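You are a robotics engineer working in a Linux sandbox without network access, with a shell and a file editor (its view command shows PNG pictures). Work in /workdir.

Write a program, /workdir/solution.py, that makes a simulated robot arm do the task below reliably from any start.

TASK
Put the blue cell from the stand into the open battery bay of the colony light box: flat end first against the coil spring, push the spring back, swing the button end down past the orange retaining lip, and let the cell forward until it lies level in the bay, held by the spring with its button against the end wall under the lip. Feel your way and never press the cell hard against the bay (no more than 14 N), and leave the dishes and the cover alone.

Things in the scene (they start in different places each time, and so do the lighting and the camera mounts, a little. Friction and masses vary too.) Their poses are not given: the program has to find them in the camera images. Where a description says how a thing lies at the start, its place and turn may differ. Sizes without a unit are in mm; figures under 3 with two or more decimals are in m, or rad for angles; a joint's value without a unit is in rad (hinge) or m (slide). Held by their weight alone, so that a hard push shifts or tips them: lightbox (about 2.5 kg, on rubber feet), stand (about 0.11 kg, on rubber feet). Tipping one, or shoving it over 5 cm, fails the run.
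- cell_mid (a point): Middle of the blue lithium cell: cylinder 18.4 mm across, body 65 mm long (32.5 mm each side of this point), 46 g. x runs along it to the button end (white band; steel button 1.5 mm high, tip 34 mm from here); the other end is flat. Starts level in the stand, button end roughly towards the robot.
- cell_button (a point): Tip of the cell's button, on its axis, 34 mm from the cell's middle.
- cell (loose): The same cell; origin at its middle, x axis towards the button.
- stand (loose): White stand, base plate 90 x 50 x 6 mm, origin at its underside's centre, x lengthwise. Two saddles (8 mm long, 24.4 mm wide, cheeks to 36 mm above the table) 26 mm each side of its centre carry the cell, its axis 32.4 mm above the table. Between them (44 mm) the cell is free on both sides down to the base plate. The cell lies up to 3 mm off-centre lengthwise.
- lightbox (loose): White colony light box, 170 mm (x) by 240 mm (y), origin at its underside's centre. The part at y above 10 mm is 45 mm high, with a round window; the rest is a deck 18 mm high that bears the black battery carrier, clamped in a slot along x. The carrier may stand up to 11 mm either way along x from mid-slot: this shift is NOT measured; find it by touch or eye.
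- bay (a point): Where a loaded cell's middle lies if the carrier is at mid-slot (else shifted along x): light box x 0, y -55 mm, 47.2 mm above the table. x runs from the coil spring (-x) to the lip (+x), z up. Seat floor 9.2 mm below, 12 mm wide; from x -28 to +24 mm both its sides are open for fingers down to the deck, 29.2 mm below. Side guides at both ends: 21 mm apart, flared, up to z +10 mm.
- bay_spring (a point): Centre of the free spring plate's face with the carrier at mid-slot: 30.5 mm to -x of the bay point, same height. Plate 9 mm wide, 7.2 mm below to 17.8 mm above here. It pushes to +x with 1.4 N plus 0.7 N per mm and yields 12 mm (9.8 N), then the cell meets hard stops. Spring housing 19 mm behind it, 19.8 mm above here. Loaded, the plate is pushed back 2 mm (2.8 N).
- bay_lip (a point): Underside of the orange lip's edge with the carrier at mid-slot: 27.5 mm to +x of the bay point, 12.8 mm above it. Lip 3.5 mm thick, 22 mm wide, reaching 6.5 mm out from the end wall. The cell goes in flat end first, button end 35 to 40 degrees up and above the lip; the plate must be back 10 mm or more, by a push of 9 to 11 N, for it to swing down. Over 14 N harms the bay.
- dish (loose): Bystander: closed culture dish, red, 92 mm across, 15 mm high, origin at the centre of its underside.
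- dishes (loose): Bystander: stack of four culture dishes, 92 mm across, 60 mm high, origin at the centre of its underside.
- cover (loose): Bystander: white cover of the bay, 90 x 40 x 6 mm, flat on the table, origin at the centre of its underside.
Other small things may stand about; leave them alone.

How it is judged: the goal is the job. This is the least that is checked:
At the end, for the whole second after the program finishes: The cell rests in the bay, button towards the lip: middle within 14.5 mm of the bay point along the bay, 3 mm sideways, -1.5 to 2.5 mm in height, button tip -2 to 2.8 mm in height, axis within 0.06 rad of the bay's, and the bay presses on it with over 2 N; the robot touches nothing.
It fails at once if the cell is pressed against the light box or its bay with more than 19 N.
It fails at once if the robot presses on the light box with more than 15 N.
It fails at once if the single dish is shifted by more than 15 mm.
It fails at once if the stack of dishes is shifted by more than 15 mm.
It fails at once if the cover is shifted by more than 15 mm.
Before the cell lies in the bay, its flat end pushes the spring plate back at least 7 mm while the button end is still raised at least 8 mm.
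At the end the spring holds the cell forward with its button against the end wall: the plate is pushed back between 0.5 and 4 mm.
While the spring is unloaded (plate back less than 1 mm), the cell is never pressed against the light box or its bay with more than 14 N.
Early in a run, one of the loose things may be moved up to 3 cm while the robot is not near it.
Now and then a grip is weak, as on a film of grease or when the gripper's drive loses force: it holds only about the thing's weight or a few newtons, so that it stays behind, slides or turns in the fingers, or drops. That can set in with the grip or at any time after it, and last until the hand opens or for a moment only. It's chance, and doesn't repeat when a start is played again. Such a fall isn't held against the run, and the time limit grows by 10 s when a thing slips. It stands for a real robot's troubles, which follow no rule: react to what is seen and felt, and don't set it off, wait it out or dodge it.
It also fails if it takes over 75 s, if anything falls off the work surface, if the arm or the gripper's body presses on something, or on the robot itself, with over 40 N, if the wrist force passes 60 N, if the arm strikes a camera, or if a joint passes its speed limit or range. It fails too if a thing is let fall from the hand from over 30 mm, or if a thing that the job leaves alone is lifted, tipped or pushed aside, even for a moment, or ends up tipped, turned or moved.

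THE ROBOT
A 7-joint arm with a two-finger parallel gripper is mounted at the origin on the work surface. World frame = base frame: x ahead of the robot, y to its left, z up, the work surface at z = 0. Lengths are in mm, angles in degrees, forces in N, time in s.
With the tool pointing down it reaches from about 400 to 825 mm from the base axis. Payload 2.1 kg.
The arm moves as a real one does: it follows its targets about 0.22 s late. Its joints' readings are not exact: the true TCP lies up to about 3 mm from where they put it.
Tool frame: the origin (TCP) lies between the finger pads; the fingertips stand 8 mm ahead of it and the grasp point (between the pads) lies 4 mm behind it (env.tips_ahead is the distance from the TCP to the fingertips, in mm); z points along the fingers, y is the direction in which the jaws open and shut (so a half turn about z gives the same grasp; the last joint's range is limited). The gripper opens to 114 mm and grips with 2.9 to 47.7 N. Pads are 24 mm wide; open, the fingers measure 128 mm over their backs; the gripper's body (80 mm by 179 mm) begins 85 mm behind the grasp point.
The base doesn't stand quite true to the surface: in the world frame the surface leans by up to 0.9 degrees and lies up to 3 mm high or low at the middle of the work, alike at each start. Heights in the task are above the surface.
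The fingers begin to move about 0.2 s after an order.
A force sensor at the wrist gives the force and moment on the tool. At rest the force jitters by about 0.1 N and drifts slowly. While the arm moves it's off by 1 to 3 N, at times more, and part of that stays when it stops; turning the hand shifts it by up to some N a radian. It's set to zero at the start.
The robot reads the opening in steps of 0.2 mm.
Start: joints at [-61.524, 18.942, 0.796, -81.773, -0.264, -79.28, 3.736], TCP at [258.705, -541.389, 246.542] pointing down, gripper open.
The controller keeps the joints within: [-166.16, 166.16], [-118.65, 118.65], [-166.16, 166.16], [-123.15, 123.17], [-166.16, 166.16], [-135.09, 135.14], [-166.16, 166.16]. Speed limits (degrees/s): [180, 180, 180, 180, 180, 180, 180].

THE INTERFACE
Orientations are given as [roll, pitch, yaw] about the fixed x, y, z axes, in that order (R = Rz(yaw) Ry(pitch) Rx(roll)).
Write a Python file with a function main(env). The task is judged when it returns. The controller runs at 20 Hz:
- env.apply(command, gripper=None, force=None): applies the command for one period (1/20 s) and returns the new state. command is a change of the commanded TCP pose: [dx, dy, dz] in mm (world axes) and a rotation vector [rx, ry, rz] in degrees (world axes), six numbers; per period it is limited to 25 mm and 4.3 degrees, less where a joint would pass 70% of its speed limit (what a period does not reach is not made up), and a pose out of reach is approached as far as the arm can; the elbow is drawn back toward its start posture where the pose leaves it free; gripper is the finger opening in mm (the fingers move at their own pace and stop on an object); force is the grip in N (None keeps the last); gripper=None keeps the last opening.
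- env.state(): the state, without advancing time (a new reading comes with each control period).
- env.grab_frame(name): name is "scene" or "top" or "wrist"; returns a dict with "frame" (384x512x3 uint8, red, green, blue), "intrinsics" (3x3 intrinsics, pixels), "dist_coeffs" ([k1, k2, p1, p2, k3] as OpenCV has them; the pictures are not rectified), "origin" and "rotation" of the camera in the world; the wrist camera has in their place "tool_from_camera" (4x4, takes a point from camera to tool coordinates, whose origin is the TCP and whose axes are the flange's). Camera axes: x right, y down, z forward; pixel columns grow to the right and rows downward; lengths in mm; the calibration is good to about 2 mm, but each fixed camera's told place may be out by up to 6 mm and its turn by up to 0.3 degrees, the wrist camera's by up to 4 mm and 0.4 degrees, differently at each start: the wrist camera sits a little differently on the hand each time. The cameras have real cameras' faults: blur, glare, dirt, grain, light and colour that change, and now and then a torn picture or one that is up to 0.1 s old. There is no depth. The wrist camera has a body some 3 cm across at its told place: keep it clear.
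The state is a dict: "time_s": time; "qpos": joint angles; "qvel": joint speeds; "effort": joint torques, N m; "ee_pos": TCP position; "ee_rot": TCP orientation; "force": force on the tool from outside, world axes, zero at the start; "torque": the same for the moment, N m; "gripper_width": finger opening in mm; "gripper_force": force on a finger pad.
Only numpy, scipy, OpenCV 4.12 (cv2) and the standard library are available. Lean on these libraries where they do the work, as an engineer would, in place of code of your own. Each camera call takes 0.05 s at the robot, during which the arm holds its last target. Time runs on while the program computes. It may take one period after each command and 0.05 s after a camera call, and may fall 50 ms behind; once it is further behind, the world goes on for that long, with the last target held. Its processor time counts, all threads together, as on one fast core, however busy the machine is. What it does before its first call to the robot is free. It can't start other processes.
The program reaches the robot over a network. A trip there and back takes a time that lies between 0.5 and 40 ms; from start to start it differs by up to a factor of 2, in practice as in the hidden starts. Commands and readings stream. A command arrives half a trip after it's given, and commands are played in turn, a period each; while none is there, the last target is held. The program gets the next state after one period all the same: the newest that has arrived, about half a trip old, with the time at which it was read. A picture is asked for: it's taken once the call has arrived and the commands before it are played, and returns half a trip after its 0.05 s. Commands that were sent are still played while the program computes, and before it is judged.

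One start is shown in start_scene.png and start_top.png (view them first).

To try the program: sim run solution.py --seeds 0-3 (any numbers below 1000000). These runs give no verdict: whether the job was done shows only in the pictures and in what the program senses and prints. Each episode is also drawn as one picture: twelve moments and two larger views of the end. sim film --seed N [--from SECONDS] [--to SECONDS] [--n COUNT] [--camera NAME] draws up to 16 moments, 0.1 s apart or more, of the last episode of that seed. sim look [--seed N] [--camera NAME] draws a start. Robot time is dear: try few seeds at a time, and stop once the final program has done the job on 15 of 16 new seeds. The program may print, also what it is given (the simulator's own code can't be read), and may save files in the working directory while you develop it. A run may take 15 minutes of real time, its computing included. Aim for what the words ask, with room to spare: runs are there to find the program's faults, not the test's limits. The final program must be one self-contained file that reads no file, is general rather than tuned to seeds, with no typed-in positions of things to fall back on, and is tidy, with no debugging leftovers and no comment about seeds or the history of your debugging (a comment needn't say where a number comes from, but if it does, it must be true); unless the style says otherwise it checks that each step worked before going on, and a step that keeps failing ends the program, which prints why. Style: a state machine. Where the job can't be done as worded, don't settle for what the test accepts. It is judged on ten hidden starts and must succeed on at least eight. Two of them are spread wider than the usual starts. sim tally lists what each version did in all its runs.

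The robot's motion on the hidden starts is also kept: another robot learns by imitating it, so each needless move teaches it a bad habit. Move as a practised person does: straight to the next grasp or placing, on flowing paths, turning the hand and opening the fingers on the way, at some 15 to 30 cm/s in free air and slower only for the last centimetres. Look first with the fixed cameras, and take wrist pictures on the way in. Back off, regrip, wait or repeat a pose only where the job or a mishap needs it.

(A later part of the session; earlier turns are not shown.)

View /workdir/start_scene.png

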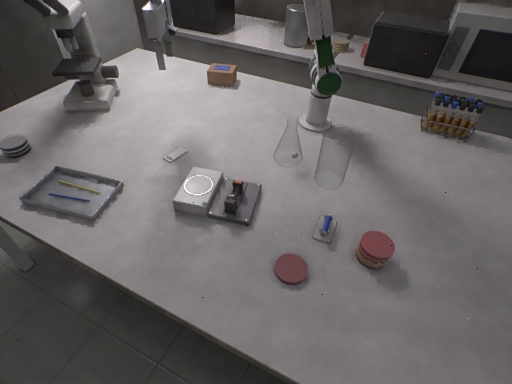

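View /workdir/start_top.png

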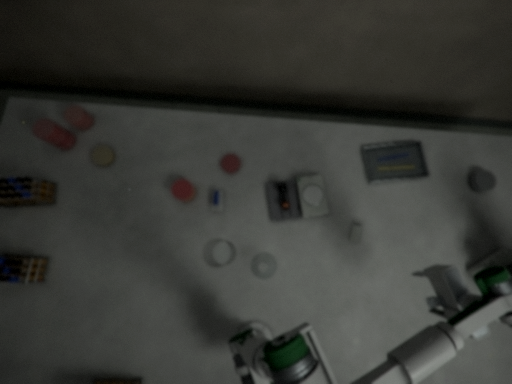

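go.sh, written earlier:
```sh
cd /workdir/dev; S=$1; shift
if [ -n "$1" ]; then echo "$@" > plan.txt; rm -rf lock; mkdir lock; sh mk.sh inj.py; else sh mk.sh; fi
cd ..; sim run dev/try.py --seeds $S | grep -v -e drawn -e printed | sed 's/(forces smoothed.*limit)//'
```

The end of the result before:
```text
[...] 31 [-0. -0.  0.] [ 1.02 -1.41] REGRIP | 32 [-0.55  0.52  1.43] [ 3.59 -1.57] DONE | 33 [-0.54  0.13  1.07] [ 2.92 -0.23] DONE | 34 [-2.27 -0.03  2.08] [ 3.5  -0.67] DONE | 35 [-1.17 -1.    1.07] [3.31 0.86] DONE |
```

```bash
cd /workdir/dev && cat part1.py
```

```bash
cd /workdir/dev && cat part2.py | head -520
```

```bash
cd /workdir/dev && cat part2.py | tail -n +521; cat wrap.py go.sh inj.py
```

```text
"""Load the blue cell into the spring bay of the colony light box.

The fixed cameras find the cell and the box roughly. The wrist camera, whose
mount is first calibrated on the outline of the fingers, measures them closely.
The spring and the seat are then found by touch. Units: mm, degrees, N, s.
"""
from collections import Counter, deque, namedtuple
from enum import Enum, auto

import cv2
import numpy as np
from scipy.interpolate import BPoly
from scipy.optimize import least_squares
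from scipy.spatial.transform import Rotation

cv2.setNumThreads(1)
inv = np.linalg.inv
norm = np.linalg.norm

# The work surface in the base frame, as calibrated: z = SURFACE_SLOPE . (x, y) + SURFACE_Z.
SURFACE_SLOPE, SURFACE_Z = np.array([0.0, 0.005]), -1.9

# Cell frame: origin at its middle, x towards the button.
CELL_R = 9.2
CELL_HALF = 32.5
BAND_X = 27.5                 # where the blue sleeve gives way to the white band
STAND_HEIGHT = 32.4

# Bay frame: origin at a loaded cell's middle, x from the spring to the lip.
BAY_HEIGHT = 47.2             # above the table
DECK_Z = -29.2
PLATE_X = -30.5
LIP_X, LIP_LENGTH, LIP_HALF_WIDTH, LIP_TOP = 27.5, 12.5, 10.8, 16.3
LIP_MIDDLE = np.array([LIP_X + LIP_LENGTH / 2, 0, LIP_TOP])
LAMP = np.array([-71.8, 74.9, 0.8])     # the box's green pilot lamp, carrier at mid-slot
SPRING_PRELOAD, SPRING_RATE = 1.4, 0.7

# Outline of the open hand in the wrist picture, tool frame: (finger, from, to,
# samples). For a finger (-1 or 1), y counts outwards from its pad's face.
HAND_OUTLINE = (
    (-1, (12.28, 9.09, -55.0), (12.16, 6.54, 4.04), 14),
    (-1, (7.99, -0.10, 5.63), (-8.01, -0.05, 5.74), 10),
    (-1, (-10.64, -0.09, 3.01), (-10.69, 0.02, -45.99), 16),
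    (-1, (-11.03, 2.75, -52.01), (-10.93, 2.61, -58.01), 4),
    (-1, (12.13, 5.09, 7.63), (11.86, 3.41, 7.0), 2),
    (1, (-12.07, 3.06, -58.02), (-11.86, 2.96, -52.04), 4),
    (1, (-8.87, -0.27, -46.0), (-8.63, -0.33, 2.99), 14),
    (1, (-8.0, -0.19, 4.29), (8.0, -0.16, 4.33), 10),
    (1, (11.65, 6.69, 4.0), (11.82, 10.12, -75.07), 14),
    (1, (11.93, 4.06, 7.87), (11.75, 6.0, 8.15), 2),
    (0, (36.64, -1.21, -126.91), (37.52, 30.74, -128.08), 12),
)


# ---------------------------------------------------------------- geometry

def frame(position=(0, 0, 0), rpy=(0, 0, 0)):
    T = np.eye(4)
    T[:3, :3] = Rotation.from_euler("xyz", rpy, degrees=True).as_matrix()
    T[:3, 3] = position
    return T


def rotation(turn, T):
    """The orientation of T, without its position, after a turn about the world's axes."""
    R = np.eye(4)
    R[:3, :3] = Rotation.from_rotvec(turn, degrees=True).as_matrix() @ T[:3, :3]
    return R


def raised(T, height):
    return frame((0, 0, height)) @ T


def apply(T, points):
    return np.asarray(points, float) @ T[:3, :3].T + T[:3, 3]


def heading(T):
    return np.degrees(np.arctan2(T[1, 0], T[0, 0]))


def elevation(T):
    """How far the frame's x axis points up."""
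    return np.degrees(np.arcsin(T[2, 0]))


def altitude(point):
    return point[2] - SURFACE_SLOPE @ point[:2] - SURFACE_Z


def wrap(angle):
    return (angle + 180.0) % 360.0 - 180.0


def blend(poses):
    """The mean of the poses that agree with the first."""
    near = np.array([T for T in poses if norm(T[:3, 3] - poses[0][:3, 3]) < 35
                     and T[:3, 0] @ poses[0][:3, 0] > 0.995])
    mean = frame(near[:, :3, 3].mean(axis=0))
    mean[:3, :3] = Rotation.from_matrix(near[:, :3, :3]).mean().as_matrix()
    return mean


# ------------------------------------------------------------------ vision

LINEAR_LIGHT = (np.linspace(0, 1, 256) ** 2.2).astype(np.float32)


def balanced(rgb):
    """The colour planes, smoothed and scaled so that the table comes out at about 1."""
    rgb = cv2.GaussianBlur(rgb, (0, 0), 0.8)
    white = np.percentile(rgb[60:320:6, ::6], 70, axis=(0, 1))
    return [plane / max(float(level), 1e-4) for plane, level in zip(cv2.split(rgb), white)]


class View:
    """A white-balanced picture with its camera's model and pose."""

    def __init__(self, shot, pose=None):
        self.pose = frame(shot["origin"], shot["rotation"]) if pose is None else pose
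        self.K = np.array(shot["intrinsics"], float)
        self.dist = np.array(shot["dist_coeffs"], float)
        r, g, b = balanced(shot["frame"].astype(np.float32))
        grey = (r + g + b) / 3
        self.channels = {
            "grey": grey,
            "line": np.log(grey + 0.05),
            "blue": (b - np.maximum(r, g)) / (grey + 0.25),
            "green": (g - (r + b) / 2) / (grey + 0.3),
            "orange": r - (g + b) / 2,
            "flank": 2 * (b - (r + g) / 2),
        }
        # Blur mixes light, so coloured edges keep their place only in linear light.
        r, g, b = balanced(cv2.LUT(shot["frame"], LINEAR_LIGHT))
        self.channels["sleeve"] = 3 * (b - (r + g) / 2)
        self.channels["lip"] = r - (g + b) / 2
        self.hidden = np.ones(grey.shape, np.uint8)
        self.hidden[5:-5, 5:-5] = 0

    def project(self, points):
        local = apply(inv(self.pose), points)
        uv, _ = cv2.projectPoints(local.reshape(-1, 3), np.zeros(3), np.zeros(3), self.K, self.dist)
        return uv.reshape(local.shape[:-1] + (2,))

    def on_level(self, pixels, height):
        """Where the rays through some pixels reach a height above the work surface."""
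        flat = cv2.undistortPoints(np.array(pixels, float).reshape(-1, 1, 2), self.K, self.dist)[:, 0]
        rays = np.c_[flat, np.ones(len(flat))] @ self.pose[:3, :3].T
        eye = self.pose[:3, 3]
        climb = rays[:, 2] - rays[:, :2] @ SURFACE_SLOPE
        return eye + rays * (height - altitude(eye)) / climb[:, None]

    def sample(self, channel, pixels):
        return cv2.remap(self.channels[channel], pixels.astype(np.float32), None,
                         cv2.INTER_CUBIC, borderMode=cv2.BORDER_REPLICATE)

    def sees(self, pixels):
        u, v = np.clip(pixels, 0, np.array(self.hidden.shape[::-1]) - 1).astype(int).T
        return self.hidden[v, u] == 0

    def hide(self, corners):
        """Disregard what lies behind a convex body."""
        hull = cv2.convexHull(self.project(corners).astype(np.int32))
        cv2.fillConvexPoly(self.hidden, hull, 1)
        cv2.polylines(self.hidden, [hull], True, 1, 3)

    def blobs(self, channel, level):
        """Pixel lists of the patches in which a channel exceeds a level."""
        mask = (self.channels[channel] > level) & (self.hidden == 0)
        count, labels, stats, _ = cv2.connectedComponentsWithStats(mask.astype(np.uint8))
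        return [np.argwhere(labels[y:y + h, x:x + w] == k)[:, ::-1] + (x, y)
                for k, (x, y, w, h, area) in enumerate(stats) if k and area >= 6]


# A run of sample points along an edge. Seen from the camera, the channel is
# higher on the left of the run for sign 1 and lower for sign -1; the channel
# "line" stands for a thin dark line.
Edge = namedtuple("Edge", "points channel sign")
Fit = namedtuple("Fit", "x support")


def line(a, b, count, channel="grey", sign=1):
    return Edge(np.linspace(a, b, count), channel, sign)


def circle(centre, radius, count, channel, sign=1):
    a = np.linspace(0, -2 * np.pi, count, endpoint=False)
    return Edge(centre + radius * np.c_[np.cos(a), np.sin(a), 0 * a], channel, sign)


def trace(view, edge, pixels, reach):
    """Search across an edge's expected course; returns hits, normals, validity."""
    along = np.gradient(pixels, axis=0)
    along /= np.maximum(norm(along, axis=1, keepdims=True), 1e-9)
    normal = np.c_[along[:, 1], -along[:, 0]]
    steps = np.arange(-reach - 2, reach + 2.01, 0.5)
    across = pixels[:, None] + steps[:, None] * normal[:, None]
    profile = sum(view.sample(edge.channel, across + k * along[:, None]) for k in (-1.5, 0, 1.5)) / 3
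    if edge.channel == "line":
        response = (profile[:, 8:] + profile[:, :-8]) / 2 - profile[:, 4:-4]
    else:
        response = edge.sign * (profile[:, 6:-2] - profile[:, 2:-6])
    peak = response[:, 1:-1].argmax(axis=1) + 1
    a, b, c = (response[np.arange(len(peak)), peak + k] for k in (-1, 0, 1))
    shift = steps[4:-4][peak] + 0.25 * np.clip((a - c) / np.minimum(a - 2 * b + c, -1e-9), -1, 1)
    hits = pixels + shift[:, None] * normal
    return hits, normal, (b >= np.maximum(a, c)) & (b > 0.03) & view.sees(pixels) & view.sees(hits)


def fit_edges(view, edges, place, start, spread, reaches):
    """Fit a model's edges to a picture.

    place(x) gives the sample points of all edges for the parameters x, which
    are drawn towards start with the standard deviations in spread. The support
    of the result is, per edge, the share of its visible samples that agree.
    """
    cuts = np.cumsum([len(e.points) for e in edges])[:-1]
    x = start = np.array(start, float)
    for reach in reaches:
        expected = np.split(view.project(place(x)), cuts)
        traced = [trace(view, e, p, reach) for e, p in zip(edges, expected)]
        hits, normals, valid = (np.concatenate(part) for part in zip(*traced))

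        def misses(x):
            return ((view.project(place(x)) - hits) * normals).sum(axis=1) * valid

        def residuals(x):
            miss = misses(x)
            return np.r_[miss / np.sqrt(1 + (2.5 * miss / reach) ** 2) / 0.7, (x - start) / spread]

        x = least_squares(residuals, x, x_scale=spread, xtol=1e-3, ftol=1e-3, max_nfev=8).x
    agree = np.split(valid & (np.abs(misses(x)) < 1.2), cuts)
    return Fit(x, np.array([a.sum() / max(view.sees(p).sum(), 1) for a, p in zip(agree, expected)]))


def fit_mount(shot, opening):
    """The wrist camera's pose in the tool frame, from the outline of the open hand."""
    told = np.array(shot["tool_from_camera"], float)
    edges = []
    for finger, a, b, count in HAND_OUTLINE:
        ends = np.array([a, b])
        if finger:
            ends[:, 1] = finger * (ends[:, 1] + opening / 2)
        edges.append(line(*ends, count))
    local = apply(inv(told), np.vstack([e.points for e in edges]))
    fit = fit_edges(View(shot, np.eye(4)), edges, lambda x: apply(inv(frame(x[:3], x[3:])), local),
                    np.zeros(6), [1.5] * 3 + [0.15] * 3, (28, 16, 7, 3, 2))
    if fit.support.mean() < 0.6 or fit.support[[1, 7]].max() < 0.6:
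        return None
    return told @ frame(fit.x[:3], fit.x[3:])


def box_edges(eye):
    """Edges of the box and (the last three) of the lip, bay frame, carrier at mid-slot."""
    def rim(seen_from_outside):
        return -45.0 if seen_from_outside else DECK_Z

    front, side, back = rim(eye[0] > 85), rim(eye[1] < -65), rim(eye[0] < -85)
    wall = -2.2 if eye[1] > 65 else DECK_Z
    a, b, w = LIP_X, LIP_X + LIP_LENGTH, LIP_HALF_WIDTH
    return [
        line((84.3, 50, front), (84.3, 20, front), 14),
        line((84.3, -20, front), (84.3, -50, front), 8),
        line((78, -64.4, side), (-78, -64.4, side), 24),
        line((-84.4, -57, back), (-84.4, 55, back), 6),
        line((-78, 64.6, wall), (78, 64.6, wall), 12),
        line((-72, 18, -27.7), (72, 18, -27.7), 12, "line"),
        line((-72, -17.5, -27.7), (72, -17.5, -27.7), 20, "line"),
        circle(LAMP, 5.55, 24, "green", -1),
        line((a + 3, w, LIP_TOP), (b - 3, w, LIP_TOP), 8, "lip", -1),
        line((b, 8, LIP_TOP), (b, -8, LIP_TOP), 8, "lip", -1),
        line((b - 3, -w, LIP_TOP), (a + 3, -w, LIP_TOP), 8, "lip", -1),
    ]


def fit_bay(view, bay, shift, spread, reaches):
    """Refine the bay's pose and the carrier's shift along its slot.

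    spread is for the bay's place, its turn, the shift and the carrier's side play.
    """
    edges = box_edges(apply(inv(bay), view.pose[:3, 3]) + (shift, 0, 0))
    box = np.vstack([e.points for e in edges[:-3]])
    lip = np.vstack([e.points for e in edges[-3:]])

    def place(x):
        return apply(bay @ frame(x[:3], x[3:6]), np.vstack([box - (x[6], x[7], 0), lip]))

    fit = fit_edges(view, edges, place, [0] * 6 + [shift, 0], spread, reaches)
    return bay @ frame(fit.x[:3], fit.x[3:6]), fit.x[6], fit.support


def measure_bay(view, bay, shift):
    """The bay's pose and the carrier's shift from a close view and a rough pose, or None.

    Lip and lamp stand out in any light and give the first guess, so that the
    search for the deck's edges is short and does not stray to shadows.
    """
    expected = apply(bay, LIP_MIDDLE)
    lips = [found for found in find_lips(view) if norm(found[0] - expected) < 50]
    if not lips:
        return None
    lip = max(lips, key=lambda found: found[1])[0]
    yaw, reaches = heading(bay), (16, 8, 4, 2)
    for blob in sorted(view.blobs("green", 0.2), key=len, reverse=True):
        if not 100 < len(blob) < 900:
            continue
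        across = view.on_level([blob.mean(axis=0)], BAY_HEIGHT + LAMP[2])[0, :2] - lip[:2]
        along = np.sqrt(max(across @ across - LAMP[1] ** 2, 0))
        turn = wrap(np.degrees(np.arctan2(across[1], across[0]) - np.arctan2(LAMP[1], -along)) - yaw)
        if abs(along + LAMP[0] - LIP_MIDDLE[0]) < 16 and abs(turn) < 25:
            yaw, shift, reaches = yaw + turn, along + LAMP[0] - LIP_MIDDLE[0], (6, 4, 2, 2)
            break
    guess = frame(lip, (0, 0, yaw)) @ frame(-LIP_MIDDLE)
    bay, shift, support = fit_bay(view, guess, shift, [3, 3, 1, 0.3, 0.3, 2, 4, 0.3], reaches)
    return (bay, shift) if support[-3:].min() > 0.5 and np.sort(support[:-3])[-3:].mean() > 0.5 else None


def find_lips(view):
    """Middle and colour strength of each orange patch of about the lip's size."""
    found = []
    for blob in view.blobs("orange", 0.11):
        strength = view.channels["orange"][blob[:, 1], blob[:, 0]]
        spot = view.on_level(blob[strength > strength.max() / 2], BAY_HEIGHT + LIP_TOP)
        if 2.5 < np.sqrt(spot.var(axis=0).sum()) < 14 and within_reach(spot[0]):
            found.append((spot.mean(axis=0), strength.max()))
    return found


def within_reach(point):
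    return 330 < norm(point[:2]) < 850 and point[0] > 0


def find_bay(views):
    """Rough pose of the bay and the carrier's shift: a lip that stands on a dark deck."""
    grid = np.stack(np.meshgrid(np.arange(-108, 109, 8.0), np.arange(-88, 89, 8.0)), -1).reshape(-1, 2)
    deck = (np.abs(grid) < (85, 65)).all(axis=1)
    carrier = (np.abs(grid - (-10, 0)) < (55, 15)).all(axis=1)
    pattern = -1.0 * deck - 0.4 * carrier
    pattern = (pattern - pattern.mean()) / pattern.std()
    grid = np.c_[grid, np.full(len(grid), DECK_Z)]
    trials = [(yaw, shift) for yaw in range(0, 360, 6) for shift in (-8, 0, 8)]
    turns = [frame(rpy=(0, 0, yaw)) for yaw, _ in trials]
    offsets = np.array([apply(T, grid - LIP_MIDDLE - (shift, 0, 0)) for T, (_, shift) in zip(turns, trials)])
    cells = np.round(offsets[..., :2] / 6).astype(int) + 32
    ground = np.stack(np.meshgrid(*[np.arange(-32, 33) * 6.0] * 2, [offsets[0, 0, 2]], indexing="ij"), -1)[:, :, 0]

    found = []
    for view in views:
        candidates = []
        for spot, strength in find_lips(view):
            grey = np.minimum(view.sample("grey", view.project(spot + ground)), 1)[cells[..., 0], cells[..., 1]]
            scores = grey @ pattern / len(pattern) / (grey.std(axis=1) + 0.02)
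            k = scores.argmax()
            if scores[k] > 0.45:
                candidates.append((scores[k] + strength, frame(spot) @ turns[k] @ frame(-LIP_MIDDLE), trials[k][1]))
        if candidates:
            score, bay, shift = max(candidates, key=lambda c: c[0])
            bay, shift, _ = fit_bay(view, bay, shift, [1, 1, 0.1, 0.01, 0.01, 5, 6, 3], (5, 2.5))
            found.append((score, bay, shift))
    if not found:
        return None
    found.sort(key=lambda f: -f[0])
    return blend([bay for _, bay, _ in found]), found[0][2]


def cell_edges(eye, ends):
    """Outline of the blue sleeve, cell frame: both flanks, then the flat end and the band.

    ends names the channel in which each end is sought, or None to leave it out.
    """
    facing = np.arctan2(eye[2], eye[1])
    half = np.arccos(CELL_R / norm(eye[1:]))

    def skin(x, angle):
        return np.c_[np.broadcast_arrays(x, CELL_R * np.cos(angle), CELL_R * np.sin(angle))]

    length = np.linspace(-CELL_HALF + 3, BAND_X - 3, 24)
    arc = np.linspace(0.9, -0.9, 12) + facing
    edges = [Edge(skin(length, facing - half), "flank", -1),
             Edge(skin(length[::-1], facing + half), "flank", -1),
             Edge(skin(-CELL_HALF, arc), ends[0], -1),
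             Edge(skin(BAND_X, arc[::-1]), ends[1], -1)]
    return [edge for edge in edges if edge.channel]


def fit_cell(view, cell, spread, reaches=(12, 6, 3, 2), ends=("sleeve", "sleeve")):
    """The cell's refined pose, or None; spread is for x, y, z, pitch and yaw in its own frame."""
    edges = cell_edges(apply(inv(cell), view.pose[:3, 3]), ends)
    flanks, arcs = (np.vstack([e.points for e in part]) for part in (edges[:2], edges[2:]))

    def moved(x):
        return cell @ frame(x[:3], (0, x[3], x[4]))

    def place(x):             # shade and glare make the sleeve look slimmer: x[5] scales its width
        return apply(moved(x), np.vstack([flanks * (1, x[5], x[5]), arcs]))

    fit = fit_edges(view, edges, place, [0, 0, 0, 0, 0, 0.9], [*spread, 0.1], reaches)
    return moved(fit.x) if fit.support[:2].mean() > 0.55 and fit.support[2:].min() > 0.3 else None


def first_fit(view, guesses, spread):
    """The cell's pose from the first guess that leads to a good fit, or None."""
    return next((cell for cell in (fit_cell(view, g, spread) for g in guesses) if cell is not None), None)


def end_for_end(cell):
    """The pose with the same blue sleeve and the button at its other end."""
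    return cell @ frame((BAND_X - CELL_HALF, 0, 0), (0, 0, 180))


def band_is_ahead(view, cell):
    """Whether the white band lies at the +x end of the fitted sleeve.

    Next to the sleeve the band is brighter than what lies behind it, while at
    the flat end the cell's own shade lies there.
    """
    def brightness(near, far):
        patch = [(x, y, CELL_R - 1) for x in np.linspace(near, far, 4) for y in (-3, 0, 3)]
        return view.sample("grey", view.project(apply(cell, [patch]))).mean()

    ahead = brightness(BAND_X + 1.5, BAND_X + 3.5) / brightness(BAND_X + 7, BAND_X + 10)
    behind = brightness(-CELL_HALF - 1.5, -CELL_HALF - 3.5) / brightness(-CELL_HALF - 7, -CELL_HALF - 10)
    return ahead > behind


def find_cells(view, height):
    """Poses of the blue patches that could be the cell lying level at a height, best first.

    Which end is the button is left open: x points to the side of the robot.
    """
    found = []
    for blob in view.blobs("blue", 0.1):
        strength = view.channels["blue"][blob[:, 1], blob[:, 0]]
        core = blob[strength > 0.4 * np.percentile(strength, 90)]
        if len(core) < 6:
            continue
        spot = view.on_level(core, height + CELL_R / 2) - (0, 0, CELL_R / 2)
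        variances, axes = np.linalg.eigh(np.cov(spot[:, :2].T))
        width, length = np.sqrt(12 * np.abs(variances))
        if 30 < length < 85 and 8 < width < 36:
            middle = spot.mean(axis=0)
            axis = axes[:, 1] * (-1 if axes[:, 1] @ middle[:2] > 0 else 1)
            pose = frame(middle, (0, 0, np.degrees(np.arctan2(axis[1], axis[0]))))
            found.append((strength.mean(), pose @ frame(((CELL_HALF - BAND_X) / 2, 0, 0))))
    return [pose for _, pose in sorted(found, key=lambda f: -f[0]) if within_reach(pose[:3, 3])]
```

```text


# ------------------------------------------------------------------- robot

DT = 0.05
START_POSE = frame((258.705, -541.389, 246.542), (180, 0, -64.47))
MAX_TWIST = 155.0             # the hand's heading away from the arm's plane, short of the last joint's limit
SHOULDER = np.array([0, 0, 213.6])
WRIST = np.array([0, 0, -332.2])             # in the tool frame
WRIST_RANGE = (466.0, 895.0)  # from the shoulder, with the elbow short of its limits
GRIP_FORCE, LIGHT_GRIP = 40.0, 10.0


def overreach(pose):
    """How far a tool pose puts the wrist outside its comfortable range."""
    distance = norm(apply(pose, WRIST) - SHOULDER)
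    return abs(distance - np.clip(distance, *WRIST_RANGE))


def twist(pose):
    return wrap(heading(pose) - np.degrees(np.arctan2(pose[1, 3], pose[0, 3])))


class Arm:
    """Keeps track of the commanded pose and moves it along smooth paths."""

    def __init__(self, env):
        self.env = env
        self.target = START_POSE
        self.recent = deque([env.state()], maxlen=4)
        self.opening, self.grip = None, GRIP_FORCE

    @property
    def state(self):
        return self.recent[-1]

    @property
    def pose(self):
        return frame(self.state["ee_pos"], self.state["ee_rot"])

    def force(self, count=2):
        return np.mean([s["force"] for s in list(self.recent)[-count:]], axis=0)

    def speed(self):
        a, b = list(self.recent)[-3:][0], self.state
        return norm(np.subtract(b["ee_pos"], a["ee_pos"])) / max(b["time_s"] - a["time_s"], DT)

    def step(self, target=None):
        target = self.target if target is None else target
        turn = Rotation.from_matrix(target[:3, :3] @ self.target[:3, :3].T).as_rotvec(degrees=True)
        command = np.r_[target[:3, 3] - self.target[:3, 3], turn]
        share = 1 / max(1, norm(command[:3]) / 22, norm(turn) / 3.5)
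        self.target = frame(self.target[:3, 3] + share * command[:3]) @ rotation(share * turn, self.target)
        self.recent.append(self.env.apply(share * command, self.opening, self.grip))

    def hold(self, seconds):
        for _ in range(round(seconds / DT)):
            self.step()

    def settle(self):
        self.hold(0.2)
        for _ in range(20):
            if self.speed() < 8:
                break
            self.step()
        if norm(self.pose[:3, 3] - self.target[:3, 3]) > 4:    # a command was cut short
            self.target = self.pose

    def relax(self):
        """Take the strain out of the arm: command it to where it is."""
        here = self.pose
        self.step(here)
        self.step(here)

    def path(self, goal, via, speed, turned_by):
        """Poses, one per period, along a Bezier curve from the present target to the goal."""
        points = np.array([self.target[:3, 3], *via, goal[:3, 3]])
        curve = BPoly(points[:, None], [0, 1])(np.linspace(0, 1, 100))
        run = np.r_[0, np.cumsum(norm(np.diff(curve, axis=0), axis=1) + 1e-9)]
        start, end = (Rotation.from_matrix(T[:3, :3]).as_euler("xyz", degrees=True) for T in (self.target, goal))
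        turn = wrap(end - start)
        twisted = twist(goal) - twist(self.target)
        turn[2] = twisted + wrap(turn[2] - twisted)            # the way round that the last joint allows
        ramp = min(0.55, np.sqrt(run[-1] / 450.0) + 0.1)
        cruise = max(run[-1] / speed, norm(turn) / 40.0 / turned_by, ramp)
        t = np.arange(DT / 2, cruise + ramp, DT)
        rate = np.sin(np.pi / 2 * np.clip(np.minimum(t, cruise + ramp - t) / ramp, 0, 1)) ** 2
        for share in np.cumsum(rate) / rate.sum():
            position = [np.interp(share * run[-1], run, axis) for axis in curve.T]
            yield frame(position, start + turn * np.sin(np.pi / 2 * min(share / turned_by, 1.0)))

    def move(self, goal, via=(), speed=250.0, turned_by=1.0, stop_if=None):
        """Move to a goal, done with turning after a share of the way. False if stopped early."""
        for pose in self.path(goal, via, speed, turned_by):
            self.step(pose)
            if stop_if and stop_if():
                return False
        return True


# --------------------------------------------------------------- insertion

HEEL = np.array([-CELL_HALF, 0, CELL_R])     # top of the flat end's rim, which pushes the plate
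CHIN = np.array([CELL_HALF, 0, -CELL_R])     # bottom of the button end's rim, which passes the lip
SWING_Z = CELL_R + 3.4        # the heel's height for the swing, clear of the seat
UNDER_LIP_Z = CELL_R + 2.0    # its height for passing under the lip
ENTRY_ANGLE = 37.0
LEANING = (8.0, 27.0)         # heel height and angle of a cell that leans on the lip
WEDGED_PUSH = 8.5             # how far the plate is back when the cell's end bears on the lip's edge
SWING_PUSH = 11.2             # how far the plate is held back during the swing
LOADED_PUSH = 2.0
SEAT_FORCE = 4.0
FORCE_LIMIT = 12.3
X, Y, Z, ANGLE, YAW = range(5)


def in_bay(x, y, z, angle, yaw=0.0):
    """Pose of the cell, bay frame, with its heel at a point and its button end raised."""
    return frame((x, y, z), (0, -angle, yaw)) @ frame(-HEEL)


def bay_coordinates(cell):
    """The inverse of in_bay."""
    return np.r_[apply(cell, HEEL), elevation(cell), heading(cell)]


class Guide:
    """Steers the held cell in the bay by the arm's readings and by feel.

    The arm gives way to the spring by several millimetres, and not only in the
    direction of the push. So the command is the wished pose plus a trim, which
    is learnt from position and force errors and scaled with the spring's load.
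    Along the bay the command is driven directly.
    """

    POSITION_GAIN = np.array([0, 1.5, 1.5, 1.0, 1.0])
    FORCE_GAIN = np.array([0, 1.2, 0.8, 0, 0])

    def __init__(self, arm, bay, held, zero):
        self.arm, self.bay, self.held, self.zero = arm, bay, held, zero
        self.wish = bay_coordinates(inv(bay) @ arm.target @ held)
        self.trim = np.zeros(5)
        self.wished = deque([self.wish.copy()], maxlen=5)      # as long as the arm lags
        self.plate = PLATE_X

    @property
    def measured(self):
        return bay_coordinates(inv(self.bay) @ self.arm.pose @ self.held)

    def felt(self, count=2):
        """Force on the cell, bay frame."""
        return (self.arm.force(count) - self.zero) @ self.bay[:3, :3]

    def travel(self):
        """How far the plate is back, going by the arm's position."""
        return self.plate - self.measured[X]

    def squeeze(self, count=2):
        """How far the plate is back, going by the force; its end stop is three times as stiff."""
        back = (self.felt(count)[X] - SPRING_PRELOAD) / SPRING_RATE
        return min(back, 12 + (back - 12) / 3)

    def slipped(self, margin):
        """The hand has gone further back than the spring's force accounts for."""
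        return self.travel() - max(self.squeeze(), 0) > margin

    def over_lip(self):
        return apply(in_bay(*self.measured), CHIN)[Z] > LIP_TOP - 2

    def approach(self, axis, value, rate):
        self.wish[axis] += np.clip(value - self.wish[axis], -rate * DT, rate * DT)

    def tick(self, speed_x, learn=True):
        """One period, moving along the bay at a speed."""
        self.wish[X] += speed_x * DT
        load = np.clip((self.travel() + 1) / SWING_PUSH, 0, 1)
        if learn and load > 0:
            change = self.POSITION_GAIN * (self.wished[0] - self.measured)
            change += self.FORCE_GAIN * np.r_[self.felt(), 0, 0]
            self.trim = np.clip(self.trim + DT * change, -7, 7)
        self.wished.append(self.wish.copy())
        self.arm.step(self.bay @ in_bay(*(self.wish + load * self.trim)) @ inv(self.held))


# --------------------------------------------------------------------- job

HOVER = 50.0                  # the hand's height above its grasp for a close look
TIME_LIMIT = 80.0
MAX_VISITS = 6


def hand_on_cell(lean, low=False):
    """Pose of the tool in the cell's frame, leaning towards the button, camera at the flat end.

    A cell that lies low, on a flat surface, is taken nearer the fingertips.
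    """
    depth = 1.0 + 12 * np.sin(np.radians(abs(lean))) if low else -4.0
    return frame((1.5, 0, 0), (180, -lean, 180)) @ frame((0, 0, -depth))


def choose_hand(bay, cell=None, low=False):
    """The grasp whose lean shares the swing between both sides of upright, as far as the arm's reach allows."""
    poses = [bay, bay @ in_bay(PLATE_X - 8, -20, 60, ENTRY_ANGLE)] + ([] if cell is None else [cell])
    best, most = (5, 8) if low else (15, 22)

    def cost(lean):
        return max(overreach(pose @ hand_on_cell(lean, low)) for pose in poses) + 0.1 * abs(lean - best)

    return hand_on_cell(min(range(-10, most + 1), key=cost), low)


class Failure(Exception):
    """The job cannot go on."""


class State(Enum):
    CALIBRATE = auto()
    SURVEY = auto()
    APPROACH = auto()
    INSPECT = auto()
    GRASP = auto()
    CARRY = auto()
    AIM = auto()
    ENTER = auto()
    PRESS = auto()
    SWING = auto()
    SEAT = auto()
    RELEASE = auto()
    CHECK = auto()
    DONE = auto()
    # After a mishap only:
    SEARCH = auto()
    SET_DOWN = auto()
    REGRIP = auto()


class Job:
    """The state machine; each state is the method of its name and returns the next state."""

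    def __init__(self, env):
        self.env = env
        self.arm = Arm(env)
        self.mount = None         # wrist camera in the tool frame
        self.cell = None          # where the cell lies while it is not held
        self.stand = None         # where it lay in the stand
        self.in_stand = True
        self.hand = None          # the tool in the cell's frame, as planned
        self.held = None          # the cell in the tool frame, as measured
        self.bay = self.shift = None
        self.zero = None          # the force reading with nothing touched
        self.guide = None
        self.push, self.swing_z = SWING_PUSH, SWING_Z
        self.sidestep = 0.0       # change of viewpoint after unclear pictures
        self.trouble = "nothing"

    def run(self):
        state, visits = State.CALIBRATE, Counter()
        while state is not State.DONE:
            visits[state] += 1
            if visits[state] > MAX_VISITS:
                raise Failure(f"{state.name} keeps failing: {self.trouble}")
            if self.arm.state["time_s"] > TIME_LIMIT:
                raise Failure(f"out of time at {state.name}; last trouble: {self.trouble}")
            state = getattr(self, state.name.lower())()

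    def setback(self, why, state):
        self.trouble = why
        print(f"{self.arm.state['time_s']:.1f} s: {why}; next {state.name}")
        return state

    # Senses

    def fixed_views(self):
        return [View(self.env.grab_frame(name)) for name in ("scene", "top")]

    def wrist_view(self):
        shot = self.env.grab_frame("wrist")
        self.arm.recent.append(self.env.state())
        tool = self.arm.pose
        view = View(shot, tool @ self.mount)
        half = self.arm.state["gripper_width"] / 2
        for side in (-1, 1):
            for width, section in ((10, ((0, 5), (3, 5), (0, -52), (3, -52))),             # pad
                                   (12, ((3, 8), (6.5, 8), (3, -90), (11, -90)))):         # finger
                view.hide(apply(tool, [(x, side * (half + y), z) for x in (-width, width) for y, z in section]))
        view.hidden[315:] = 1     # the gripper's body
        return view

    def hand_empty(self):
        return self.arm.state["gripper_width"] < 1.4 * CELL_R

    def grip_firm(self):
        state = self.arm.state
        return 1.4 * CELL_R < state["gripper_width"] < 2.15 * CELL_R and state["gripper_force"] > 0.7 * GRIP_FORCE

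    def measure_held(self, view):
        """The cell's pose in the tool frame, or None; the fingers keep it in their middle plane."""
        tool = self.arm.pose
        expected = tool @ self.held
        cell = fit_cell(view, expected, [4, 0.5, 2, 3, 0.3], (6, 3, 2))
        if cell is not None:
            # Depth and pitch are seen less well than the slide, so small changes count for little.
            change = inv(expected) @ cell
            sink, pitch = change[2, 3], -elevation(change)
            sink *= np.interp(abs(sink), (1.5, 3), (0.25, 0.9))
            pitch *= np.interp(abs(pitch), (3.5, 6.5), (0.1, 0.8))
            return self.held @ frame((change[0, 3], 0, sink), (0, pitch, 0))
        slid = [expected @ frame((slide, 0, 0), (0, pitch, 0)) for pitch in (0, -25, 25) for slide in (0, -10, 10)]
        cell = first_fit(view, slid, [8, 0.5, 4, 6, 0.5])
        if cell is None:          # the band may lie in deep shade or behind the gripper
            cell = fit_cell(view, expected, [8, 0.5, 0.1, 0.1, 0.3], (40, 12, 3, 2), ("sleeve", None))
        return None if cell is None else inv(tool) @ cell

    def support_height(self, cell):
        """Height of the axis of a cell that lies at this place."""
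        if norm(cell[:2, 3] - self.stand[:2, 3]) < 14 and abs(cell[:3, 0] @ self.stand[:3, 0]) > 0.98:
            return STAND_HEIGHT
        x, y, _ = apply(inv(self.bay), cell[:3, 3])
        if abs(x + self.shift) > 85 or not -65 < y < 175:
            return CELL_R
        if y > 65:
            return 45 + CELL_R
        return BAY_HEIGHT + (8 if abs(y) < 10 else DECK_Z + CELL_R)

    def lies_in_bay(self, cell):
        local = inv(self.bay) @ cell
        return abs(local[0, 3]) < 14 and abs(local[1, 3]) < 5 and abs(local[1, 0]) < 0.12

    # Motions

    def tool_for(self, *coordinates):
        return self.bay @ in_bay(*coordinates) @ inv(self.held)

    def grasp_pose(self):
        """The hand's pose on the cell, turned no further than the last joint allows."""
        pose = self.cell @ self.hand
        excess = twist(pose) - np.clip(twist(pose), -MAX_TWIST, MAX_TWIST)
        return frame(pose[:3, 3]) @ rotation((0, 0, -excess), pose)

    def feel_down(self, goal, speed, limit, via=()):
        """Move to a goal, but stop at a touch of some newtons or if the fingers are shut on nothing."""
        def halt():
            return self.hand_empty() or norm(self.arm.force() - self.zero) > limit

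        arrived = not halt() and self.arm.move(goal, via, speed, turned_by=0.65, stop_if=halt)
        if not arrived:
            self.arm.relax()
        return arrived

    def close_fingers(self, meanwhile=None):
        self.arm.opening, self.arm.grip = 8, GRIP_FORCE
        self.arm.step()
        if meanwhile:
            meanwhile()
        for _ in range(16):
            self.arm.step()
            if self.grip_firm():
                break
        held = inv(self.arm.pose) @ self.cell
        self.held = frame((held[0, 3], 0, held[2, 3])) @ rotation((0, 0, 0), inv(self.hand))
        return self.grip_firm()

    def open_fingers(self, opening):
        self.arm.opening = opening
        for _ in range(14):
            self.arm.step()
            if self.arm.state["gripper_width"] > min(opening - 2, 27):
                break

    def withdraw(self):
        self.arm.opening = 40
        self.arm.move(raised(self.arm.target, HOVER), speed=150)
        self.arm.settle()

    def find_box(self):
        """Update the bay's rough pose, since the box may have been moved."""
        found = find_bay(self.fixed_views())
        if found:
            self.bay, self.shift = found

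    # States

    def calibrate(self):
        self.mount = fit_mount(self.env.grab_frame("wrist"), self.arm.state["gripper_width"])
        if self.mount is None:
            return self.setback("the wrist camera does not see the fingers clearly", State.CALIBRATE)
        return State.SURVEY

    def survey(self):
        views = self.fixed_views()
        scene, top = (find_cells(view, STAND_HEIGHT) for view in views)
        both = [blend([a, b]) for a in scene for b in top if norm(a[:3, 3] - b[:3, 3]) < 35]
        cells, box = both + scene + top, find_bay(views)
        if not cells or not box:
            return self.setback("the fixed cameras do not show both cell and light box", State.SURVEY)
        self.cell = self.stand = cells[0]
        self.bay, self.shift = box
        self.hand = choose_hand(self.bay, self.cell)
        return State.APPROACH

    def approach(self):
        """Go above the cell, on a long way in a bow that keeps clear of things near the base."""
        hover = raised(self.grasp_pose(), HOVER) @ frame((self.sidestep / 2, -self.sidestep / 2, 0))
        a, b = self.arm.target[:3, 3], hover[:3, 3]
        way = norm(b[:2] - a[:2])
        middle = (a + b) / 2
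        if way > 400:
            middle[:2] *= max(1, 620 / norm(middle[:2]))
        middle[2] = max(a[2], b[2]) + min(way / 10, 20)
        self.arm.opening = 64
        self.arm.move(hover, [middle, b + (0, 0, min(way / 3, 90))], speed=290)
        self.arm.settle()
        return State.INSPECT

    def inspect(self):
        """Measure the cell with the wrist camera."""
        view = self.wrist_view()
        self.zero = self.arm.force(4)
        rough = self.cell
        near = [c for c in find_cells(view, altitude(rough[:3, 3])) if norm(c[:3, 3] - rough[:3, 3]) < 60]
        guess = near[0] if near else rough
        guess = guess if guess[:3, 0] @ rough[:3, 0] > 0 else end_for_end(guess)
        cell = fit_cell(view, guess, [4, 4, 0.4, 0.3, 4])
        if cell is None and not self.in_stand:     # it may lie aslant on something
            cell = first_fit(view, [guess @ frame(rpy=(0, pitch, 0)) for pitch in (0, -18, 18)], [5, 5, 8, 6, 6])
        if cell is None:
            if norm(guess[:2, 3] - rough[:2, 3]) > 10:
                self.cell = guess
                return self.setback("the cell is not where it was", State.APPROACH)
            again = self.trouble == "the cell's outline is unclear"
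            self.sidestep += 10 * again
            return self.setback("the cell's outline is unclear", State.SEARCH if again else State.INSPECT)
        if self.in_stand:
            self.stand = cell
        elif not band_is_ahead(view, cell):
            cell = end_for_end(cell)
        self.cell = cell
        self.hand = choose_hand(self.bay, cell, low=not self.in_stand)
        if abs(twist(self.grasp_pose()) - twist(self.arm.target)) > 30:
            return State.APPROACH
        return State.GRASP

    def grasp(self):
        goal = self.grasp_pose()
        height = self.arm.target[2, 3] - goal[2, 3]
        self.arm.opening = 34 if self.in_stand else 28
        via = [raised(goal, share * height)[:3, 3] for share in (0.65, 0.5)]
        if not self.feel_down(goal, 90 if self.in_stand else 30, 5, via) and self.arm.pose[2, 3] > goal[2, 3] + 4:
            return self.setback("the fingers met something on the way to the cell", State.SEARCH)
        self.arm.hold(0.1)
        if self.close_fingers(self.find_box):
            return State.CARRY
        if not self.hand_empty() and self.trouble != "the grip is weak":
            self.open_fingers(30)
            return self.setback("the grip is weak", State.GRASP)
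        return self.setback("no firm grip on the cell", State.SEARCH)

    def carry(self):
        """Bring the cell, already tilted, just above and beside the bay, with lip and lamp in view."""
        hover = self.tool_for(PLATE_X + 2 - 0.5 * max(self.shift, 0), -35 - self.sidestep, 55, ENTRY_ANGLE)
        a, b = self.arm.target[:3, 3], hover[:3, 3]
        top = max(b[2] + 25, a[2] + 50)
        via = [(*a[:2], top - 20), (*a[:2], top + 10), (*(0.75 * b + 0.25 * a)[:2], top + 20)]
        start, at_pick = self.arm.target, norm(self.grasp_pose()[:3, 3] - a) < 5

        def falters():
            barely_lifted = at_pick and self.arm.pose[2, 3] < a[2] + 10
            return self.hand_empty() or (barely_lifted and not self.grip_firm())

        if not self.arm.move(hover, via, stop_if=falters):
            self.arm.settle()
            self.feel_down(raised(start, 1.5), 20, 3)
            if self.hand_empty():
                return self.setback("the cell slipped from the fingers", State.SEARCH)
            self.open_fingers(30)
            return self.setback("the grip gave way at the lift", State.GRASP)
        self.arm.settle()
        return State.AIM

    def aim(self):
        """Measure the cell in the fingers and the bay in one wrist picture."""
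        view = self.wrist_view()
        self.zero = self.arm.force(4)
        if self.hand_empty():
            return self.setback("the cell slipped from the fingers", State.SEARCH)
        held = self.measure_held(view)
        if held is None:
            return self.setback("the cell in the fingers is unclear", State.AIM)
        self.held = held
        view.hide(apply(self.arm.pose @ held, [(x, y, z) for x in (-33, 34) for y in (-9, 9) for z in (-7, 7)]))
        found = measure_bay(view, self.bay, self.shift)
        if found is None:
            if self.trouble != "the bay is unclear":
                return self.setback("the bay is unclear", State.AIM)
            self.find_box()
            self.sidestep += 10
            return self.setback("the bay is unclear", State.CARRY)
        self.bay, self.shift = found
        return State.ENTER

    def enter(self):
        """Lower the flat end in front of the spring plate."""
        off = bay_coordinates(self.hand @ self.held) - bay_coordinates(np.eye(4))
        usable = -7 < off[X] < 3.5 and self.held[2, 3] < 3.5 and abs(off[ANGLE]) < 8 and self.grip_firm()
        goal = self.tool_for(PLATE_X + 3, 0, SWING_Z, ENTRY_ANGLE if usable else LEANING[1] + 2)
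        via = [goal[:3, 3] + self.bay[:3, :3] @ d for d in ((2, 0, 40), (2, 0, 25))]
        if not self.feel_down(goal, 70, 4, via):
            if self.hand_empty():
                return self.setback("the cell slipped from the fingers", State.SEARCH)
            return self.setback("the cell met something on its way into the bay", State.CARRY)
        self.guide = Guide(self.arm, self.bay, self.held, self.zero)
        for _ in range(3):
            self.guide.tick(-6)
        if not (usable and self.grip_firm()):
            return self.setback("the grip will not do for pushing the spring", State.SET_DOWN)
        return State.PRESS

    def press(self):
        """Push the spring back, feeling where its plate is."""
        guide, touches = self.guide, []
```

```text
        wedged = max(guide.travel(), 0)       # a wedged cell starts with the lip bearing the spring
        for _ in range(round(6 / DT)):
            if 2.2 < guide.felt(1)[X] < 9.3:
                touches.append(guide.measured[X] + guide.squeeze(1))
                guide.plate = np.clip(touches[0], PLATE_X - 5, PLATE_X + 5)
            if guide.slipped(wedged + (3.5 if touches else 6)):
                return self.setback("the cell slides in the fingers", State.SET_DOWN)
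            if norm(guide.felt()) > FORCE_LIMIT:
                return self.setback("the cell jams short of the spring's full travel", State.SET_DOWN)
            raising = guide.over_lip() and guide.wish[ANGLE] < ENTRY_ANGLE - 0.5
            if guide.squeeze() > self.push - 1.6 and not raising:
                guide.plate = np.median(touches[-3:]) if touches else guide.plate
                return State.SWING
            if raising:
                guide.approach(ANGLE, ENTRY_ANGLE, 15)
            guide.approach(Y, 0, 3)
            guide.approach(Z, self.swing_z, 6)
            guide.approach(YAW, 0, 3)
            guide.tick(-np.clip(3.5 * (self.push - 0.5 - guide.squeeze()), -15, 16))
        return self.setback("the spring does not go back", State.SET_DOWN)

    def swing(self):
        """Turn the cell about its heel until it is level, keeping the spring back."""
        guide = self.guide
        start = guide.wish[ANGLE]
        for share in np.linspace(0, 1, round((1.0 + start / 26) / DT)):
            guide.wish[ANGLE] = start * np.cos(np.pi / 2 * share) ** 2
            guide.tick(-3 * (self.push - 0.6 * guide.squeeze() - 0.4 * guide.travel()))
            if guide.slipped(3.5):
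                return self.setback("the cell slides in the fingers", State.SET_DOWN)
            force = guide.felt()
            if guide.wish[ANGLE] < 7 and force[Z] < 3:
                guide.approach(Z, self.swing_z - SWING_Z + UNDER_LIP_Z, 2.5)
            if norm(force) > FORCE_LIMIT or force[Z] > 6.5:
                if guide.measured[ANGLE] < 7 and force[X] < 10:       # already down on the seat
                    guide.wish[ANGLE] = guide.measured[ANGLE]
                    break
                guide.wish[ANGLE] = guide.measured[ANGLE] + 1.5
                if force[X] > 10:         # the heel's rim drags on the seat
                    self.swing_z = min(self.swing_z + 1.5, SWING_Z + 4)
                    guide.wish[Z] = self.swing_z
                else:                     # the button end has come down on the lip
                    self.push = min(self.push + 0.5, 12.2)
                for _ in range(6):
                    guide.tick(4, learn=False)
                return self.setback("the cell caught on its way down", State.PRESS)
        return State.SEAT

    def seat(self):
        """Let the cell forward under the lip and feel it down on to the seat."""
        guide = self.guide
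        for _ in range(round(4 / DT)):
            force, ahead = guide.felt(), guide.travel() - LOADED_PUSH
            firm = np.clip(force[X] + 1, SEAT_FORCE, SEAT_FORCE + 1.5)      # more than friction can account for
            if ahead < 1.0 and force[Z] > firm:
                return State.RELEASE
            if ahead < 2.5:       # a light grip lets the cell turn level on the seat
                self.arm.grip = LIGHT_GRIP
            held_back = guide.travel() - max(guide.squeeze(), 0)      # by the lip's edge, if at all
            wanted = np.interp(ahead, (2.5, 7), (firm + 1, 2.5)) + np.clip(held_back - 2, 0, 1.5)
            guide.wish[Z] -= DT * np.clip(1.0 * (wanted - force[Z]), -4, 4)
            if self.hand_empty() or norm(force) > FORCE_LIMIT or guide.measured[Z] < CELL_R - 5:
                break
            guide.tick(min(np.clip(4 * ahead, 0, 15), max(8 * (4 - held_back), -4)), learn=False)
        return self.setback("the cell does not slide home", State.SET_DOWN)

    def release(self):
        self.open_fingers(30)
        self.withdraw()
        return State.CHECK

    def check(self):
        """See from above whether the cell is home, leans on the lip, or is wedged before it."""
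        view = self.wrist_view()
        self.zero = self.arm.force(4)
        patch = view.project(apply(self.bay, [[LIP_MIDDLE + (x, y, 0) for x in (-3, 0) for y in (-4, 0, 4)]]))
        lip_covered = np.median(view.sample("orange", patch)) < 0.1
        if lip_covered:
            guess, ends = in_bay(PLATE_X, 0, *LEANING), (None, "blue")
        else:
            guess, ends = in_bay(PLATE_X - 5, 0, CELL_R, 0), ("blue", None)
            self.bay, self.shift = measure_bay(view, self.bay, self.shift) or (self.bay, self.shift)
        cell = fit_cell(view, self.bay @ guess, [4, 1.5, 0.5, 0.5, 1.5], ends=ends)
        if cell is None:
            again = self.trouble == "the cell is not seen in the bay"
            return self.setback("the cell is not seen in the bay", State.SEARCH if again else State.CHECK)
        x, y, _, _, yaw = bay_coordinates(inv(self.bay) @ cell)
        if not lip_covered:
            if x > PLATE_X - LOADED_PUSH - 3.5 and abs(y) < 3 and abs(yaw) < 4:
                return State.DONE
            cell = self.bay @ in_bay(x, y, UNDER_LIP_Z, 4, yaw)
        self.cell = cell
        return self.setback("the cell is not home yet", State.REGRIP)

    def set_down(self):
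        """Let the cell rest in the bay, so that the grip can be renewed."""
        guide = self.guide
        now = guide.measured
        self.arm.relax()
        if self.hand_empty():
            return self.setback("the cell slipped from the fingers", State.SEARCH)
        if now[ANGLE] < 4:
            return State.RELEASE
        if guide.over_lip():
            now[X] = max(now[X], guide.plate - max(guide.squeeze(), 0))
            self.held = inv(self.arm.pose) @ self.bay @ in_bay(*now)
            if not self.arm.move(self.tool_for(guide.plate + 0.5, 0, *LEANING), speed=15,
                                 stop_if=lambda: guide.felt()[Z] > 4):
                self.arm.relax()
            self.arm.hold(0.15)
            self.cell = self.bay @ in_bay(guide.plate + 0.5, 0, *LEANING)
        else:
            self.cell = self.bay @ in_bay(guide.plate - WEDGED_PUSH, *now[1:])
        self.open_fingers(27)
        return State.REGRIP

    def regrip(self):
        """Take a fresh grip on the cell where it lies in the bay."""
        self.hand = choose_hand(self.bay)
        goal = self.cell @ self.hand
        height = self.arm.target[2, 3] - goal[2, 3]
        self.arm.opening = 27
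        self.feel_down(goal, 30, 5, [raised(goal, height / 2)[:3, 3]])
        self.arm.settle()
        if not self.close_fingers():
            return self.setback("no firm grip on the cell", State.RELEASE)
        self.guide = Guide(self.arm, self.bay, self.held, self.zero)
        return State.PRESS

    def search(self):
        """Find the cell again, wherever it has come to rest."""
        self.open_fingers(30)
        if altitude(self.arm.target[:3, 3]) < 80:
            self.withdraw()
        self.arm.opening = 64
        self.arm.settle()
        last = None
        for _ in range(12):
            cell = self.spot_cell()
            if cell is None and last is None:
                break
            if cell is not None and last is not None and norm(cell[:3, 3] - last[:3, 3]) < 2.5:
                if self.lies_in_bay(cell):
                    self.arm.opening = 40
                    self.arm.move(raised(self.bay @ choose_hand(self.bay), HOVER), speed=150)
                    self.arm.settle()
                    return State.CHECK
                self.in_stand = self.support_height(cell) == STAND_HEIGHT
                self.cell = cell if cell[:3, 0] @ self.stand[:3, 0] > 0 else end_for_end(cell)
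                self.hand = choose_hand(self.bay, self.cell, low=not self.in_stand)
                return State.APPROACH
            last = cell
            self.arm.hold(0.2)
        if last is None and self.arm.target[2, 3] < 250:
            self.arm.move(raised(self.arm.target, 80))
        return self.setback("the cell is not seen at rest", State.SEARCH)

    def spot_cell(self):
        for look in (lambda: [self.wrist_view()], self.fixed_views):
            for view in look():
                for height in (CELL_R, 30.0, 55.0):
                    for cell in find_cells(view, height):
                        if abs(self.support_height(cell) - height) < 12:
                            again = find_cells(view, self.support_height(cell)) or [cell]
                            return min(again, key=lambda c: norm(c[:3, 3] - cell[:3, 3]))
        return None


def main(env):
    try:
        Job(env).run()
        print("The cell is loaded.")
    except Failure as failure:
        print(f"Stopped: {failure}")


import pickle as _pk, glob as _gl, traceback as _tb
_main = main
class _Env:
    def __init__(s, env): s.e=env; s.log=[]; s.pics=[]; s.tips_ahead=env.tips_ahead; s.note={}
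    def state(s): return s.e.state()
    def apply(s,c,g=None,f=None):
        c,g,f=_meddle(s,c,g,f)
        st=s.e.apply(c,g,f); s.log.append((np.array(c),g,f,st)); return st
    def grab_frame(s,n):
        f=s.e.grab_frame(n); s.pics.append((n,f,s.e.state())); return f
def _meddle(s,c,g,f): return c,g,f
def main(env):
    np.set_printoptions(suppress=True,precision=2,linewidth=170)
    e=_Env(env)
    try: _main(e)
    except Exception: print(_tb.format_exc())
    k=len(_gl.glob('/workdir/dev/runs/*.pkl')); n='/workdir/dev/runs/r%03d_%d.pkl'%(k,int(e.pics[0][1]['frame'].sum())%1000)
    _pk.dump((e.log,e.pics,e.note),open(n,'wb')); print(n)

def _spy(name):
    f=getattr(Job,name)
    def g(self):
        self.env.now=name; self.env.t0=self.arm.state['time_s']; self.env.job=self; n0=len(self.env.log)
        r=f(self); m=''
        G=self.guide
        if name=='inspect' and self.cell is not None: m='%s %.1f F0%s'%(self.cell[:3,3],heading(self.cell),self.zero)
        if name=='grasp' and self.held is not None: m='held%s y%.2f'%(self.held[:3,3],(inv(self.arm.pose)@self.cell)[1,3])
        if name=='aim': m='held%s %.1f bay%s%s s%.1f F1%s'%(self.held[:3,3],elevation(self.hand@self.held),self.bay[:3,3],Rotation.from_matrix(self.bay[:3,:3]).as_euler('xyz',degrees=True),self.shift,self.zero)
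        if name in('press','swing','seat'):
            F=np.array([(l[3]['force']-self.zero)@self.bay[:3,:3] for l in self.env.log[n0-1:]])
            m='%s F%s plate %.1f trim%s max%.1f'%(G.measured,G.felt(),G.plate,G.trim[1:],norm(F,axis=1).max())
        if name=='check': m='F3%s %s %s'%(self.zero,_last[0],_last[1])
        if name=='aim' and r is State.ENTER: self.env.note.update(bay=self.bay,held=self.held,mount=self.mount)
        self.env.note.setdefault('states',[]).append((name,self.env.t0,self.bay,self.held,self.shift,self.cell,None if G is None else (G.measured,G.plate)))
        if m or name not in('calibrate','survey','approach','carry','enter','release'): print(' %5.1f %s %s'%(self.arm.state['time_s'],name,m))
        return r
    setattr(Job,name,g)
for _s in State:
    if _s is not State.DONE: _spy(_s.name.lower())
_last=[None];_fbc=fit_edges
def fit_edges(*a,**k):
    r=_fbc(*a,**k); _last[:]=r; return r
cd /workdir/dev; S=$1; shift
if [ -n "$1" ]; then echo "$@" > plan.txt; rm -rf lock; mkdir lock; sh mk.sh inj.py; else sh mk.sh; fi
cd ..; sim run dev/try.py --seeds $S | grep -v -e drawn -e printed | sed 's/(forces smoothed.*limit)//'

# development only: emulate faults, chosen by the order of the runs
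import os as _os
_PLAN=open('/workdir/dev/plan.txt').read().split()
_k=0
while True:
    try: _os.close(_os.open('/workdir/dev/lock/%d'%_k,_os.O_CREAT|_os.O_EXCL)); break
    except FileExistsError: _k+=1
_kind,_state,_when=_PLAN[_k%len(_PLAN)].split(':');_when=float(_when);_I=dict(on=None,over=False)
print('INJECT',_kind,_state,_when)
def _meddle(s,c,g,f):
    t=s.e.state()['time_s']
    if _I['on'] is None and getattr(s,'now','')==_state and t-s.t0>_when: _I['on']=t; print('  fault at',round(t,2))
    if _I['on'] is None or _I['over']: return c,g,f
    if _kind=='drop':
        if t-_I['on']>.35: _I['over']=True
        return c,21,f
    if g is not None and g>20 or (_kind=='blip' and t-_I['on']>.4): _I['over']=True; return c,g,f
    return c,g,2.9
_ap=_Env.apply
def _ap2(s,c,g=None,f=None):
    st=_ap(s,c,g,f)
    if _I['on'] is not None and not _I['over'] and _kind in('grease','blip'): st=dict(st,gripper_force=40.)
    return st
_Env.apply=_ap2
```

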